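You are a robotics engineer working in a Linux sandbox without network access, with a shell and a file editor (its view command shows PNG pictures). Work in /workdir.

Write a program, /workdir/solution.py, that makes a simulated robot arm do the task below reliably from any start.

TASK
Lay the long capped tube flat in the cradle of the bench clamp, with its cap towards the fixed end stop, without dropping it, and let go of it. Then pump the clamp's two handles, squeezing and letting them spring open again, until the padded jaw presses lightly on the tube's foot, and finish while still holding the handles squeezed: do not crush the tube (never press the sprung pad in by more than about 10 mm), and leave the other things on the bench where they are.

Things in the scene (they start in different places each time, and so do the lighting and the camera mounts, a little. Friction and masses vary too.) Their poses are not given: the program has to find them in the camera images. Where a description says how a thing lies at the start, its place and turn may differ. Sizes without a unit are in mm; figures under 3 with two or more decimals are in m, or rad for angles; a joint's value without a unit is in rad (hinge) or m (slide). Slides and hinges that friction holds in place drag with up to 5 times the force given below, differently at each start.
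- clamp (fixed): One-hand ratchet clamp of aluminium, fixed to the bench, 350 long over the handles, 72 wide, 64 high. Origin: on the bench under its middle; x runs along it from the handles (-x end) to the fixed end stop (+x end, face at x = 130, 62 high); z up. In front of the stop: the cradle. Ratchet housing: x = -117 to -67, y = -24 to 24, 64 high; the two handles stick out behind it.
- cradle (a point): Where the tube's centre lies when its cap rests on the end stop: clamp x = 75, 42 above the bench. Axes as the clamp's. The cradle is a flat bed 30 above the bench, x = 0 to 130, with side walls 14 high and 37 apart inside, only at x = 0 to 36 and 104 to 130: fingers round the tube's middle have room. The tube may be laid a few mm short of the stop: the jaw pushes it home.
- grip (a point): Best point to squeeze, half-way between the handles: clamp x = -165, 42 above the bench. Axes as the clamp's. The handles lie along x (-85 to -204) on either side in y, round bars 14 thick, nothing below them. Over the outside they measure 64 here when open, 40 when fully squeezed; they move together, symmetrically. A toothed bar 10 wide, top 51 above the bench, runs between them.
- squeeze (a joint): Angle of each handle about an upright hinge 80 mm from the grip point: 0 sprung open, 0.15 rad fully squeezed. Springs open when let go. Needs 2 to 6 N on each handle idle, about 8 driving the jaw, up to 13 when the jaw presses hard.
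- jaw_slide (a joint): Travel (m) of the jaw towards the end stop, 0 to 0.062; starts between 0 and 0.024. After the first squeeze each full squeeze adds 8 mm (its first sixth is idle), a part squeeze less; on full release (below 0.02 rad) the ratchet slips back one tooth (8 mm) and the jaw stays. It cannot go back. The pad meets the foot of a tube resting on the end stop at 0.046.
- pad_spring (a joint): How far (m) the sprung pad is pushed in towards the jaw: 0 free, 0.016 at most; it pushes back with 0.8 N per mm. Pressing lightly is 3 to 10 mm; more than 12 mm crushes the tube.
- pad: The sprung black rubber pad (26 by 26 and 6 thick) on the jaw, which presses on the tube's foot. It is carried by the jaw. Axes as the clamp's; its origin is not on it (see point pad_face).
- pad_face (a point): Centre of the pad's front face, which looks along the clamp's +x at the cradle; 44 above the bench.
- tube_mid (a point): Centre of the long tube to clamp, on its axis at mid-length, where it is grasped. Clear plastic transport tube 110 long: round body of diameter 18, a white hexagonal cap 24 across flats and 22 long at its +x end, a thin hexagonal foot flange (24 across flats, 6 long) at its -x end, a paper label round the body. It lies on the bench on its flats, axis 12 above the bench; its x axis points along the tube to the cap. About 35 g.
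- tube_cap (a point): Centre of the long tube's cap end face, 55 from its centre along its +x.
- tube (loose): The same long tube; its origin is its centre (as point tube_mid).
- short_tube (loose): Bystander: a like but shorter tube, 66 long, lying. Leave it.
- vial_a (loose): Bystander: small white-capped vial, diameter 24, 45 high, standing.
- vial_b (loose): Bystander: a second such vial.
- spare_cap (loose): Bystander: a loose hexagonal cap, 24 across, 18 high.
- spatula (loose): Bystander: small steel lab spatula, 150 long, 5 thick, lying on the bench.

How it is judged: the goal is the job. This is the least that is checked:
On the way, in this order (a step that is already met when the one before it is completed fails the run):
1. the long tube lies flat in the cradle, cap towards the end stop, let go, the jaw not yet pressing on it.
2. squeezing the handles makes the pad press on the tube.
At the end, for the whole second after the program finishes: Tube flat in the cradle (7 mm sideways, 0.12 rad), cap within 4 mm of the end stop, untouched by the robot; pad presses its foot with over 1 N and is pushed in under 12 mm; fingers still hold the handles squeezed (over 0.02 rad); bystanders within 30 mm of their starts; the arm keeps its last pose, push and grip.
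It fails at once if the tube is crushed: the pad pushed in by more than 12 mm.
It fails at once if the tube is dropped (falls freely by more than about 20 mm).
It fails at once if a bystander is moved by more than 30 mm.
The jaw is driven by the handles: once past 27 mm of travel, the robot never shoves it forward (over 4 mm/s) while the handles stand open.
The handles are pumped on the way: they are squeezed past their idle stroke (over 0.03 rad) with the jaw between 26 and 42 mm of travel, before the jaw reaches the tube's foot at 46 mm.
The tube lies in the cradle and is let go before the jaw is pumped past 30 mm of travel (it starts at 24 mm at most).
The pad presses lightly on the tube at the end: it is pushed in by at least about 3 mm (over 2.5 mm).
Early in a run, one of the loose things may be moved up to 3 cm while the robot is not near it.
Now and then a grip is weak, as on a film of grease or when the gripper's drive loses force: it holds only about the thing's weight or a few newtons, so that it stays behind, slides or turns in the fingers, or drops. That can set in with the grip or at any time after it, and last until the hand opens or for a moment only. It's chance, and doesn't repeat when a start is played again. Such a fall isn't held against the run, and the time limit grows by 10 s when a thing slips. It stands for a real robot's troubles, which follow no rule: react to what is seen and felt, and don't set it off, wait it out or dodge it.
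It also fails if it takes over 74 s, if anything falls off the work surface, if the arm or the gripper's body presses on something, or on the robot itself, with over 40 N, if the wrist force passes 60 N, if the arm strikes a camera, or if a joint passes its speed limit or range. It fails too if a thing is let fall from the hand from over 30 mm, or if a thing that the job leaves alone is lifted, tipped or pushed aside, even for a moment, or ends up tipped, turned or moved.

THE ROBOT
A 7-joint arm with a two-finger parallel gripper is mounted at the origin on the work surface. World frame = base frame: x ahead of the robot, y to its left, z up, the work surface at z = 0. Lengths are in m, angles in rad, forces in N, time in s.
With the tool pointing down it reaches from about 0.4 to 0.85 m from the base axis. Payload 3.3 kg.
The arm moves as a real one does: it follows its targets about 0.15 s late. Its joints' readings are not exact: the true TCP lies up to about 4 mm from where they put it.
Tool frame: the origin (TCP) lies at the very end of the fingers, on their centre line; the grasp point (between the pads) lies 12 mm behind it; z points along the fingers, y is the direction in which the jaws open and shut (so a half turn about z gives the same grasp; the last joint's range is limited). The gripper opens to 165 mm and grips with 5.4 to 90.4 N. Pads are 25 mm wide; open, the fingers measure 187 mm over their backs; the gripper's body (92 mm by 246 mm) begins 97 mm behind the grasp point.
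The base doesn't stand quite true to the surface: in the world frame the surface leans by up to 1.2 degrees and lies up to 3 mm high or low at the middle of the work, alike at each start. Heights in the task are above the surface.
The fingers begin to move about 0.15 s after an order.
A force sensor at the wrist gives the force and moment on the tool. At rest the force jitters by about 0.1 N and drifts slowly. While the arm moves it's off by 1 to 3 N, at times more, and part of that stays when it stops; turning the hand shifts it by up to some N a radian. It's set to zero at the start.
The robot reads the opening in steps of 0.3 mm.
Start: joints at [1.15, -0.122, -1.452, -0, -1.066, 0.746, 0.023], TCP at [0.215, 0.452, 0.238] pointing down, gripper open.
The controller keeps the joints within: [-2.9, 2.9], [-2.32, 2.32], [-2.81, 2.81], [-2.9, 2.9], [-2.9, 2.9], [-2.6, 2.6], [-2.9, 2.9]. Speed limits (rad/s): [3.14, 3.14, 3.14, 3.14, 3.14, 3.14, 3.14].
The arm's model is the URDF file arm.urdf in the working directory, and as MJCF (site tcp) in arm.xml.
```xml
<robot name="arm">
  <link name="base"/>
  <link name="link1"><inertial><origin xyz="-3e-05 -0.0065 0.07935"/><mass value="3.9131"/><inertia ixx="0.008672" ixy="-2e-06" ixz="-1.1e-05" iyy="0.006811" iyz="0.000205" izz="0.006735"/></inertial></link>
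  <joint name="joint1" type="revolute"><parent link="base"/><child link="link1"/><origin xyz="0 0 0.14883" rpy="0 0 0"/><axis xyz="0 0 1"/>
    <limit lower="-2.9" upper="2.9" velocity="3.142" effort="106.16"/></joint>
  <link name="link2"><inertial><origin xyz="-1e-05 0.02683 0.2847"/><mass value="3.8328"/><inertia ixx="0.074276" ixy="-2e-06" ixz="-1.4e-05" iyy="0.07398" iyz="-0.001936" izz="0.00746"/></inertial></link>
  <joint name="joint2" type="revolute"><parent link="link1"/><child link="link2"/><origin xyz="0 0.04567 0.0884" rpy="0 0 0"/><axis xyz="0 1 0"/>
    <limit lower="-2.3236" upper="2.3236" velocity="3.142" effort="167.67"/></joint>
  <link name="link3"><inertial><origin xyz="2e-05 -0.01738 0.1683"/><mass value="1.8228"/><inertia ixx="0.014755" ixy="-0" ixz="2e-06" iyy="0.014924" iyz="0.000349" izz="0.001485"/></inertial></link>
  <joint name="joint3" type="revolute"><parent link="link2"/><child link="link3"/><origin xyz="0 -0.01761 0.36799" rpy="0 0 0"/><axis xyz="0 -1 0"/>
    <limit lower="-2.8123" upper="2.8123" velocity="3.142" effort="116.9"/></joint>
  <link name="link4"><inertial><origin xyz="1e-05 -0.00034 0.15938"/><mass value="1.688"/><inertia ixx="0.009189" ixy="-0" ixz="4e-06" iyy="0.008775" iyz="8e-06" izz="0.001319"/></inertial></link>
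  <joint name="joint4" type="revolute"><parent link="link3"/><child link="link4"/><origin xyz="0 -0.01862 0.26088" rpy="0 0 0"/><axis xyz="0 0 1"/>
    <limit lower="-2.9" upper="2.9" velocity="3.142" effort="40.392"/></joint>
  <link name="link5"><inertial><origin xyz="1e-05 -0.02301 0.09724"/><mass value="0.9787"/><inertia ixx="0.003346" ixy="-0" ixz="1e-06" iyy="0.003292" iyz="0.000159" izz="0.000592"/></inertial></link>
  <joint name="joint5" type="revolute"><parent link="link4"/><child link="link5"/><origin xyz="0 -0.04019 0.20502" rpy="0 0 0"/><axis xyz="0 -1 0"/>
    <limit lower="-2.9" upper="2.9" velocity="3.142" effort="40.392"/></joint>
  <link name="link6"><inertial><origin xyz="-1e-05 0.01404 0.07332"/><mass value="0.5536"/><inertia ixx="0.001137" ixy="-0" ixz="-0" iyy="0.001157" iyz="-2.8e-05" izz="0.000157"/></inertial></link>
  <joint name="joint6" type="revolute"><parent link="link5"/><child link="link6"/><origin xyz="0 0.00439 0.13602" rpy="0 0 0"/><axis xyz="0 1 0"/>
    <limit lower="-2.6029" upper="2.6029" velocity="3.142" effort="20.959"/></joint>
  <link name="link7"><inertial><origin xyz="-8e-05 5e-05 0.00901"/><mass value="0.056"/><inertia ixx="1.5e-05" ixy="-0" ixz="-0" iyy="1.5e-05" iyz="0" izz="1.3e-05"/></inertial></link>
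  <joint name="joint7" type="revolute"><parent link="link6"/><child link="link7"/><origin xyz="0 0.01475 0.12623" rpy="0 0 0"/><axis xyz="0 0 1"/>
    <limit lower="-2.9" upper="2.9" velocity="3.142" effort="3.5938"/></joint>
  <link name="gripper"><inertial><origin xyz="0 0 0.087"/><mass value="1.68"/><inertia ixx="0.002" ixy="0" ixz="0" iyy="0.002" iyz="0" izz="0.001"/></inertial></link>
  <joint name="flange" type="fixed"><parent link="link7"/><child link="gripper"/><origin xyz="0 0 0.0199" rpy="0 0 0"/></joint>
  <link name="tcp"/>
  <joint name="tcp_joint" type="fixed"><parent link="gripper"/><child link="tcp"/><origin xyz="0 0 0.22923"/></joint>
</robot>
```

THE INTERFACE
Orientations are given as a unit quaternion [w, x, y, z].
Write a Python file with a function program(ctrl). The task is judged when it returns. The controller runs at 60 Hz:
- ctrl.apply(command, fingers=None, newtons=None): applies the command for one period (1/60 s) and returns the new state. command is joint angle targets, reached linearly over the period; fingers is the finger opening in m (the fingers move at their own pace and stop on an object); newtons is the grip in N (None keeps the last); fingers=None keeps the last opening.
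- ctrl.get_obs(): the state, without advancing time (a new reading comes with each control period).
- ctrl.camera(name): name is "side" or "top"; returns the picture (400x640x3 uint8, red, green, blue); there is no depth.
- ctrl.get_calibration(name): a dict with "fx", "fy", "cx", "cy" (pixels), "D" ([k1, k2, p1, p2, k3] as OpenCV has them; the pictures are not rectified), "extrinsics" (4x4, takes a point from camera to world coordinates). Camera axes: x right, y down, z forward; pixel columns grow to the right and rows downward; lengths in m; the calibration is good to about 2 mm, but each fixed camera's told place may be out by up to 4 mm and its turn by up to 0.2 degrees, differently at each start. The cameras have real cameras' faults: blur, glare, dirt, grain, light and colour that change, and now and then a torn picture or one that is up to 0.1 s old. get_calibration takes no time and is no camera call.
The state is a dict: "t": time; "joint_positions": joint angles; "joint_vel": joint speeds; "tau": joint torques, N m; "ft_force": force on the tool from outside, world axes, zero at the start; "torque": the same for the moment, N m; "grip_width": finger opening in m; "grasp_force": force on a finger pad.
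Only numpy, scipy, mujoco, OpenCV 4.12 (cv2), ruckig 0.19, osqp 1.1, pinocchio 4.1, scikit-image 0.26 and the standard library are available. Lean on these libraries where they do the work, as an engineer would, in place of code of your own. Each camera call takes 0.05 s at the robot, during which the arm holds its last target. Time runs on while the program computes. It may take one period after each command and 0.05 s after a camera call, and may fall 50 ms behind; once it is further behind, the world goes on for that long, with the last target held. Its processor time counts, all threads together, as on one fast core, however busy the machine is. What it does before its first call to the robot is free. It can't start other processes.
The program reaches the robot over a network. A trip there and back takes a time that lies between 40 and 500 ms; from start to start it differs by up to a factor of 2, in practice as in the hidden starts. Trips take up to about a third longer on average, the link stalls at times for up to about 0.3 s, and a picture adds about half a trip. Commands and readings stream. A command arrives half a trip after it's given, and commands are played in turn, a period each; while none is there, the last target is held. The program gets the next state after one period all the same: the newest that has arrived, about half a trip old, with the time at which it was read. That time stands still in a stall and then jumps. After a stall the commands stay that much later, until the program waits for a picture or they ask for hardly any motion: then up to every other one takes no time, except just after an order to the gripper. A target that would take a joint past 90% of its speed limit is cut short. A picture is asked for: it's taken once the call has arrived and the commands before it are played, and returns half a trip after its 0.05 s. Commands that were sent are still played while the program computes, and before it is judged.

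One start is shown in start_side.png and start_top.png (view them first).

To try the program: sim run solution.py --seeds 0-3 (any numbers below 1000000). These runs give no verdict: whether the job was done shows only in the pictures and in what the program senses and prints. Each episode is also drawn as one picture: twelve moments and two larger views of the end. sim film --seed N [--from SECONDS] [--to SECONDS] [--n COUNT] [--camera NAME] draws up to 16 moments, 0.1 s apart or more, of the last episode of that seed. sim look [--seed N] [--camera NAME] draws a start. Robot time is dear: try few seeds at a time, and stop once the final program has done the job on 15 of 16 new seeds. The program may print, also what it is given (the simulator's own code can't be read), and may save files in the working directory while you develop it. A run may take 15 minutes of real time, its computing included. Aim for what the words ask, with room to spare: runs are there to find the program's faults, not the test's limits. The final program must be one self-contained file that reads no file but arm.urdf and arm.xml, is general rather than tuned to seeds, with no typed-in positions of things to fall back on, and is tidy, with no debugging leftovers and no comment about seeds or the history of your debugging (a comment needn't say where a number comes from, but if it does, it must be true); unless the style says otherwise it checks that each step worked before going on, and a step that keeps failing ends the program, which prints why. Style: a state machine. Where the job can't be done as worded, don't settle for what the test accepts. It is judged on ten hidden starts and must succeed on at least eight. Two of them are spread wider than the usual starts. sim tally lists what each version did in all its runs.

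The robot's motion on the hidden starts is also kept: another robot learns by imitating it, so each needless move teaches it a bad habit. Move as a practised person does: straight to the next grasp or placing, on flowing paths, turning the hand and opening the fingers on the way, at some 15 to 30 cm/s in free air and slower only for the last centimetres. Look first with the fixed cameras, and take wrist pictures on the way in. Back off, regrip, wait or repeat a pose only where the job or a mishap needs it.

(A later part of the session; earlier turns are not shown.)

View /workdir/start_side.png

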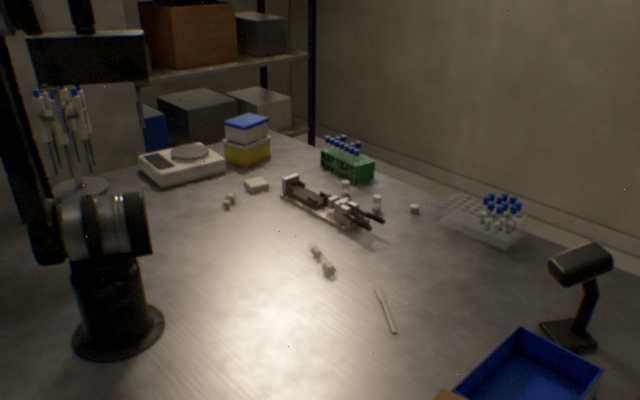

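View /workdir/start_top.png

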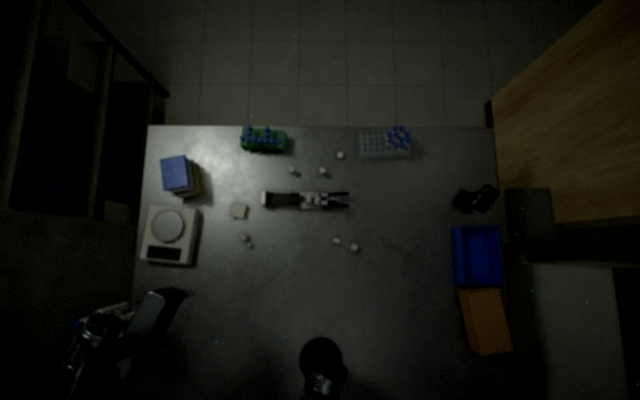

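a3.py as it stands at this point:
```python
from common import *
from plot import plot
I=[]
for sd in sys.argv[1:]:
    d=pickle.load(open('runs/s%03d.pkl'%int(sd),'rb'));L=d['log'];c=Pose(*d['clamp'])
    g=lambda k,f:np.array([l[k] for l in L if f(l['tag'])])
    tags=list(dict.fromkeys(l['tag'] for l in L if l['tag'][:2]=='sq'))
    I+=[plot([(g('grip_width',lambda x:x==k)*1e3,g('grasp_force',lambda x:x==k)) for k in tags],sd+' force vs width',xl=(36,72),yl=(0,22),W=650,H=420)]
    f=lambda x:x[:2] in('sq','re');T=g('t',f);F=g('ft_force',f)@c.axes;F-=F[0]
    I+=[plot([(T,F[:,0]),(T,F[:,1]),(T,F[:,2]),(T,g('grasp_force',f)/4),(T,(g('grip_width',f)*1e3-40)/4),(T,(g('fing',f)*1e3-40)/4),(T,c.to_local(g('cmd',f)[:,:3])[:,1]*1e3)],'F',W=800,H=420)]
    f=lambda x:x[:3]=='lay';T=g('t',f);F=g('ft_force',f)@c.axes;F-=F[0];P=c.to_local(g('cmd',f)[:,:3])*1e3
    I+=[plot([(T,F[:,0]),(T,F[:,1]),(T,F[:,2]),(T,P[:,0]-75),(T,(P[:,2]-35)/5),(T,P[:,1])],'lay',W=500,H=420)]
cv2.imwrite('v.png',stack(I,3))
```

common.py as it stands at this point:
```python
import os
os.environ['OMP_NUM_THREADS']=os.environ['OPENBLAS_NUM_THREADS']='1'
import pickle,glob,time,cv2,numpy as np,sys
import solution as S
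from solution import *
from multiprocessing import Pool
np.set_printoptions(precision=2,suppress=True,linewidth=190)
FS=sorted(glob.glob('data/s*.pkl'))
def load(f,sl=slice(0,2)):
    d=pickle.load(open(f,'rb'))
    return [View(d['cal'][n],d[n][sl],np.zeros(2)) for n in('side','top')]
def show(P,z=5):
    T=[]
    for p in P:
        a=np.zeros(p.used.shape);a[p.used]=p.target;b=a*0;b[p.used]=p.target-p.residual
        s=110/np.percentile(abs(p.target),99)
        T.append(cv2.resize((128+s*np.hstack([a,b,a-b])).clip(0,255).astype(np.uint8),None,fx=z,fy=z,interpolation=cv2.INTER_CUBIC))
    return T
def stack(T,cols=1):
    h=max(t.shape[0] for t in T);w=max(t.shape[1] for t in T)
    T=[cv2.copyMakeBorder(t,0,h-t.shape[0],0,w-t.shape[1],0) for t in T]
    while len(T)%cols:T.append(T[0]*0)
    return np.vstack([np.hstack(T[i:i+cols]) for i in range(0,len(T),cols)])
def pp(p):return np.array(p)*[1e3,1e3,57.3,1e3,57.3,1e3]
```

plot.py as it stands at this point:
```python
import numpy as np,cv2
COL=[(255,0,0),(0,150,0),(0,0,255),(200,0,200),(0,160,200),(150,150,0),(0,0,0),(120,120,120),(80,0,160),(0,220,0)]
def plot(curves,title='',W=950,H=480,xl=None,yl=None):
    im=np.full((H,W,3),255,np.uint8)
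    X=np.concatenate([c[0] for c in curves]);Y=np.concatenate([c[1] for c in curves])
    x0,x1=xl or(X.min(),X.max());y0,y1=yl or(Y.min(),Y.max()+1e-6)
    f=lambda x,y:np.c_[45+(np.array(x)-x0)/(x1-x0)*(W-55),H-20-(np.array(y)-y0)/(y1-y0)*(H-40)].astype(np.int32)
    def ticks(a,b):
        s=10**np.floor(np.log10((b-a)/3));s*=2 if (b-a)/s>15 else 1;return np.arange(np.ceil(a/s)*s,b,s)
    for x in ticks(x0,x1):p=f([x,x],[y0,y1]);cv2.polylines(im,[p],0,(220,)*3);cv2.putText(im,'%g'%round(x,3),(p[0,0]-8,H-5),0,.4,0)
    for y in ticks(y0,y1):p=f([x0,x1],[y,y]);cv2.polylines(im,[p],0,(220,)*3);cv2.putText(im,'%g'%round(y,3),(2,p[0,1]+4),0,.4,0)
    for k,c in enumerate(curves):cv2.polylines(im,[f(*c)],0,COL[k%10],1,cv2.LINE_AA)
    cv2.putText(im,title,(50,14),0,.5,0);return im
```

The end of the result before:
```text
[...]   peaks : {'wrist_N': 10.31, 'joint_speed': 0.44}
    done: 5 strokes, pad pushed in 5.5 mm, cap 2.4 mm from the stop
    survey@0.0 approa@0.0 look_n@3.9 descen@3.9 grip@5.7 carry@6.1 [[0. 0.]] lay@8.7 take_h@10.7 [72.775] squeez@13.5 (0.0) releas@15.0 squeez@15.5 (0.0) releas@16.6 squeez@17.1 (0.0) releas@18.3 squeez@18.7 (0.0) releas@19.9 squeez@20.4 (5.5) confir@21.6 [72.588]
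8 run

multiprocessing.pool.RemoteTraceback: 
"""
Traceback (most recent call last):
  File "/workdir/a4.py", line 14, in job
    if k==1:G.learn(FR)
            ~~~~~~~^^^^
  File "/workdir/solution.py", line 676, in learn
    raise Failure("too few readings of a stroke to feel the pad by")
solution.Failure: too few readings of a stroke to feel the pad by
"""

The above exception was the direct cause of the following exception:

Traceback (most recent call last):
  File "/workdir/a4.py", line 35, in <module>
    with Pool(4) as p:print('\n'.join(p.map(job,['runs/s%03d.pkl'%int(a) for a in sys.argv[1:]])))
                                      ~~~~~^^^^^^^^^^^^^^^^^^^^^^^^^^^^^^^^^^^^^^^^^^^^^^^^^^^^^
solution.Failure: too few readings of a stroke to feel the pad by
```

```bash
cd /workdir; python a3.py 4 5 7 8 10; python - <<'E'
from common import *
L=pickle.load(open('runs/s004.pkl','rb'))['log']
for t in dict.fromkeys(l['tag'] for l in L if l['tag'][:2]=='sq'):
    print(t,' '.join('%.1f:%.1f'%(l['grip_width']*1e3,l['grasp_force']) for l in L if l['tag']==t and l['grip_width']<.061))
E
```

View /workdir/v.png

```text
squeeze11 60.8:3.1 60.1:3.1 59.5:3.0 59.2:3.0 58.6:3.1 58.0:3.1 57.7:3.2 57.0:3.2 56.4:3.2 56.1:3.3 55.5:3.3 54.9:3.5 54.6:4.5 53.9:5.7 53.6:7.2 53.0:8.8 52.7:8.8 52.1:8.9 51.5:8.9 51.5:9.4 50.8:9.4 50.2:9.2 49.6:9.2 49.3:9.6 49.0:9.7 48.1:9.4 47.7:9.5 47.1:9.6 46.8:10.0 46.5:10.1 45.6:9.8 45.3:9.9 44.9:10.4 44.3:10.5 43.7:10.2 43.1:10.3 42.8:10.4 42.2:10.5 41.5:10.5 41.2:10.6 40.6:10.7 40.3:10.8 39.7:11.1 39.4:16.7 38.8:31.3 38.8:36.0
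squeeze14 60.4:3.3 59.8:3.5 59.2:3.7 58.6:3.9 58.3:4.0 57.7:4.2 57.0:4.0 56.7:3.9 56.1:3.9 55.8:3.7 55.8:3.7 55.2:3.6 54.2:3.5 53.6:3.6 53.0:3.6 52.7:3.6 52.1:3.6 51.8:3.6 51.1:3.6 50.5:3.6 50.2:3.6 49.6:3.7 49.3:3.7 49.0:3.8 48.4:3.9 47.7:3.9 47.1:4.0 46.8:4.0 46.2:4.0 45.6:4.1 45.3:4.2 44.6:4.3 44.3:4.3 43.7:4.4 42.8:4.9 42.8:4.9 42.5:4.9 41.5:4.9 41.2:6.1 40.6:7.8 40.3:9.6 39.7:11.3 39.4:20.8 39.1:30.6 38.8:36.0
squeeze17 60.4:2.9 59.8:3.1 59.5:3.2 59.2:3.5 58.6:5.3 58.0:7.5 57.4:8.6 56.7:8.4 56.4:8.5 56.1:8.4 55.8:8.2 55.5:8.3 55.2:8.4 54.6:8.5 54.2:8.6 53.6:9.1 53.3:8.7 53.0:8.8 52.4:8.9 52.1:8.9 51.8:9.3 51.1:9.4 50.8:9.0 49.9:9.1 49.6:9.6 49.3:9.6 48.7:9.7 48.1:9.4 47.4:9.5 47.1:9.6 46.5:9.3 46.2:9.1 46.2:9.0 46.2:9.0 46.2:9.0 45.9:8.9 45.9:8.9 45.9:8.9 45.9:8.8 45.9:8.8 45.9:8.8 45.9:8.8 45.9:8.8 45.9:8.8 45.9:8.8 45.9:8.8 45.9:8.8 45.9:8.8 45.9:8.8 45.9:8.8 45.9:8.8 45.9:8.8 45.9:8.8 45.9:8.8 45.9:8.8 45.9:8.8 45.9:8.8 45.9:8.8 45.9:8.8 45.9:8.8
```

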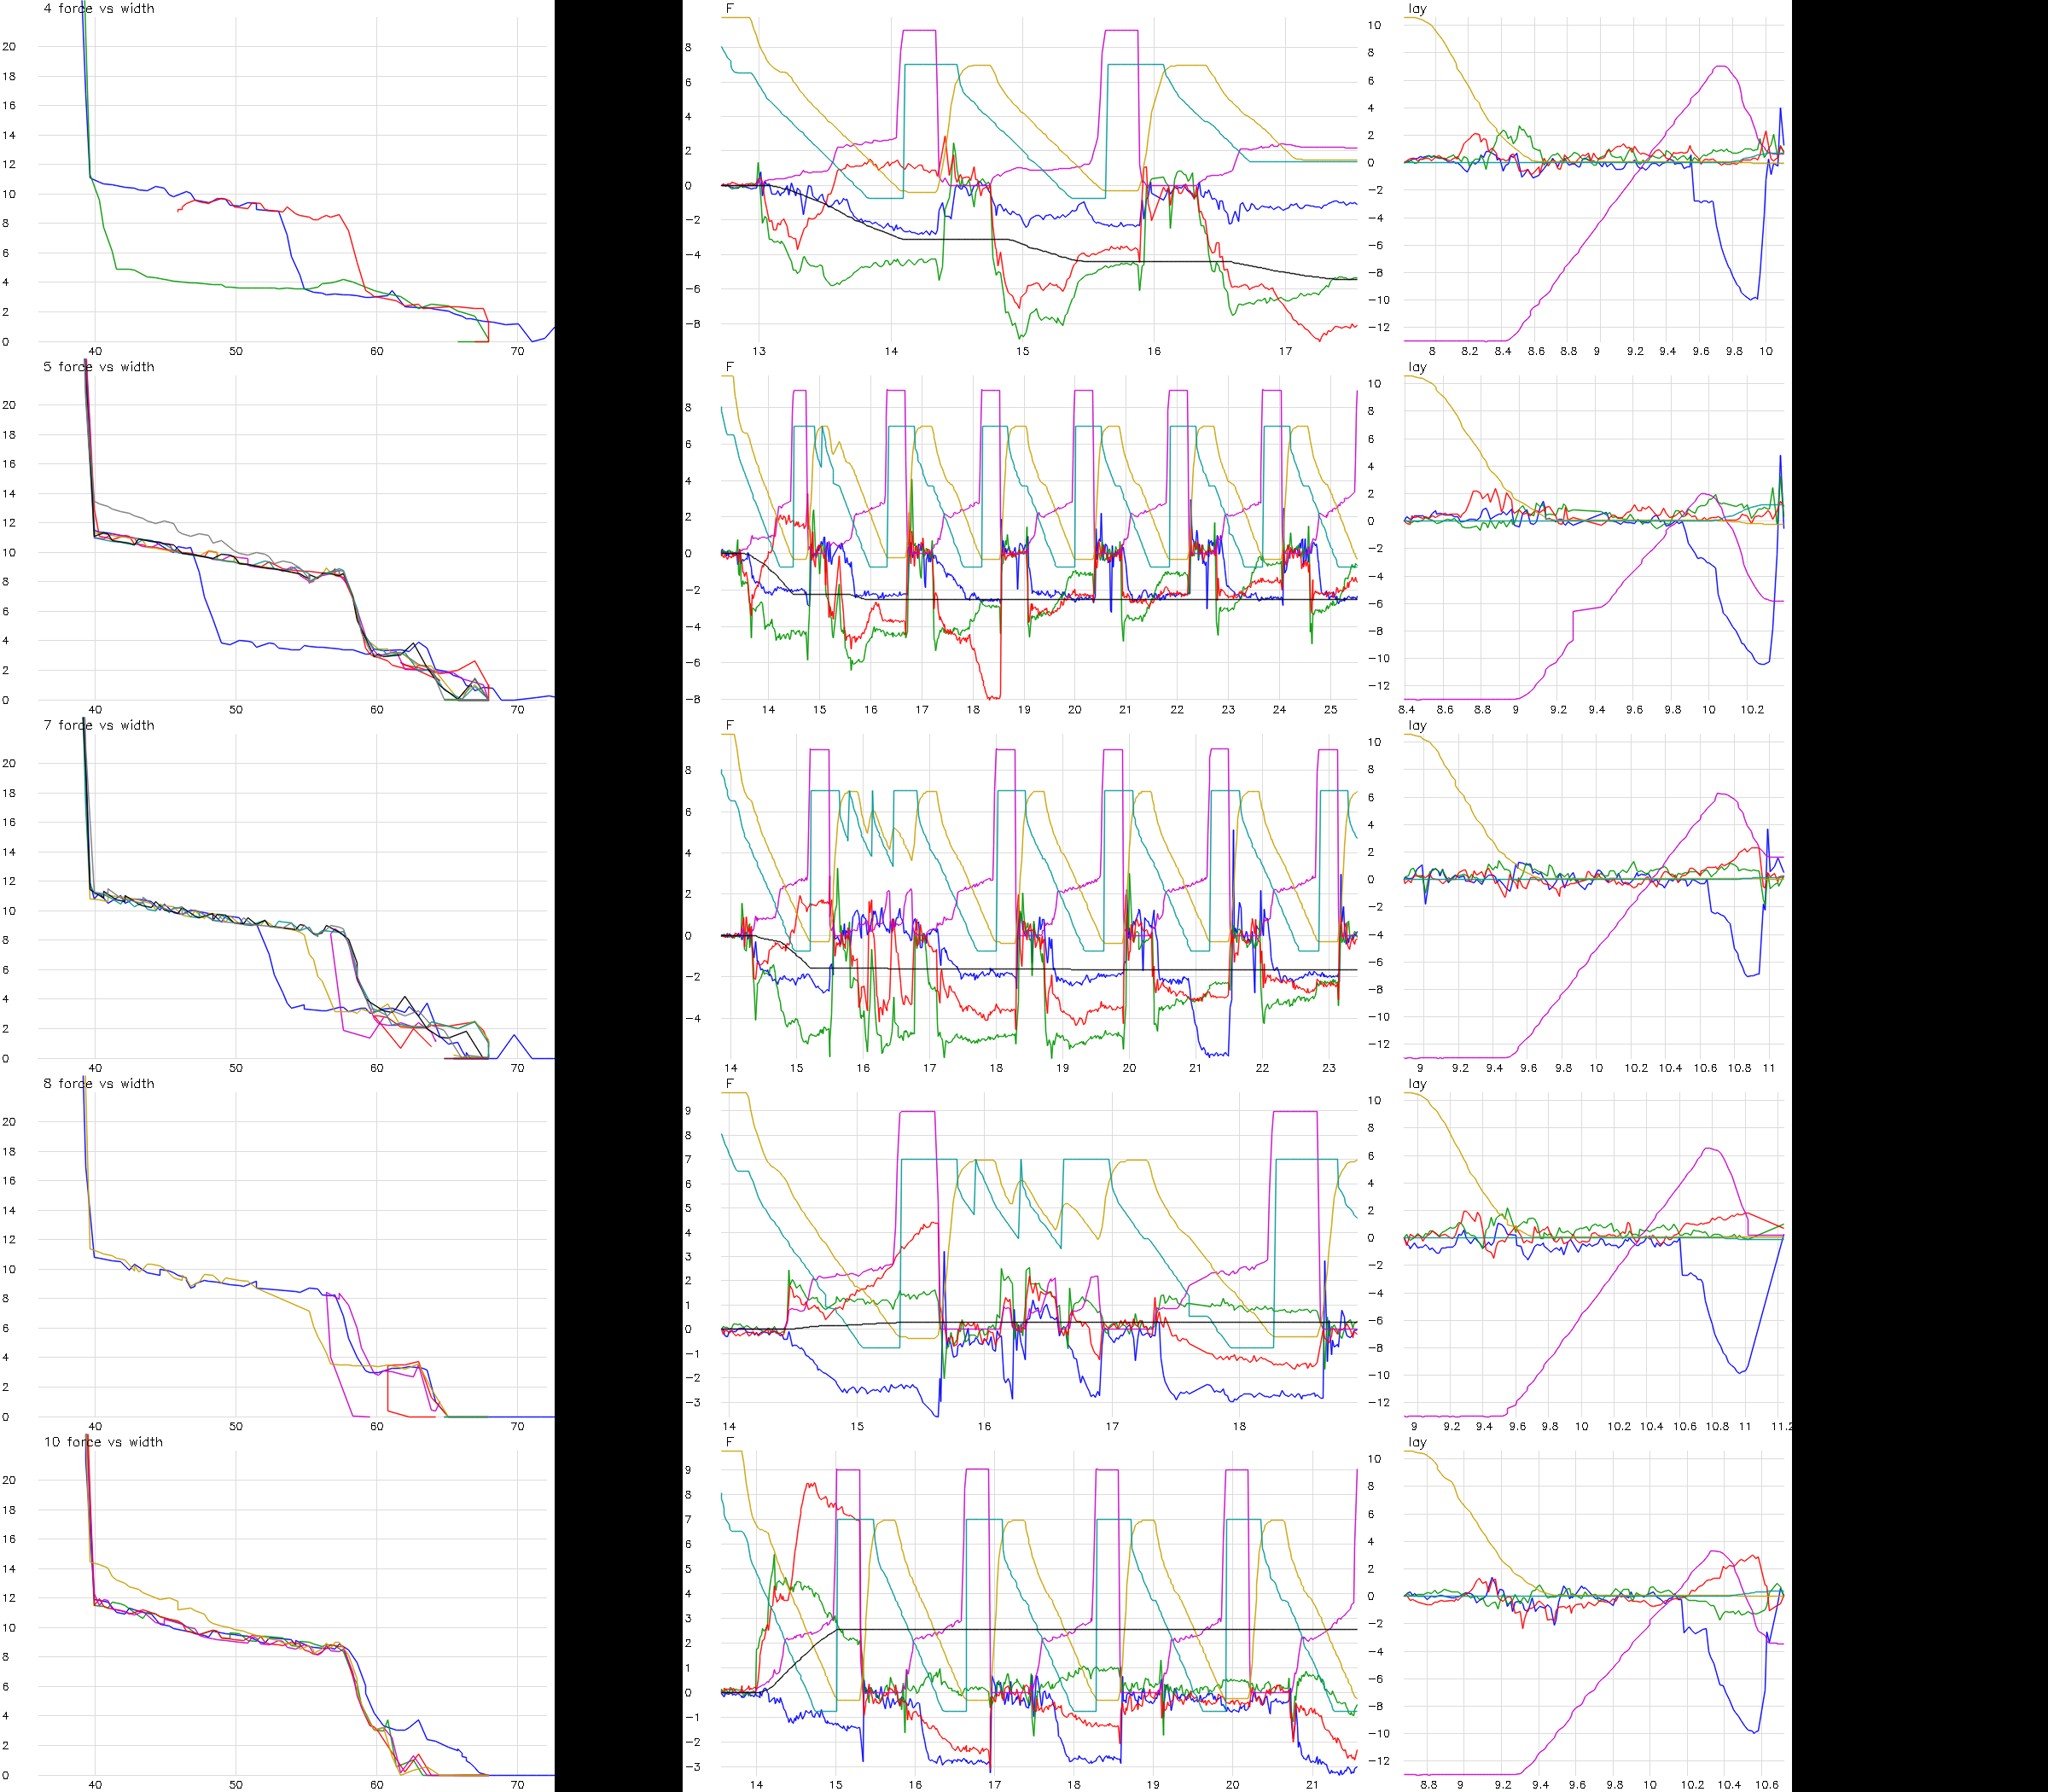

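```bash
cd /workdir; python - <<'E'
from common import *
from plot import plot
import mujoco;m=mujoco.MjModel.from_xml_path('arm.xml');dd=mujoco.MjData(m)
def fk(q):dd.qpos[:]=q;mujoco.mj_kinematics(m,dd);return dd.site_xpos[0].copy()
I=[]
for s in(0,1,4,5,7,10):
    d=pickle.load(open('runs/s%03d.pkl'%s,'rb'));c=Pose(*d['clamp']);L=[l for l in d['log'] if l['tag'][:2] in('sq','re')]
    T=np.array([l['t'] for l in L]);M=c.to_local(np.array([fk(l['joint_positions']) for l in L]))*1e3;C=c.to_local(np.array([l['cmd'][:3] for l in L]))*1e3
    I.append(plot([(T,M[:,1]),(T,C[:,1]),(T,M[:,2]-32),(T,np.array([l['grasp_force'] for l in L])/10)],str(s),H=330))
cv2.imwrite('v.png',stack(I,2))
E
```

View /workdir/v.png

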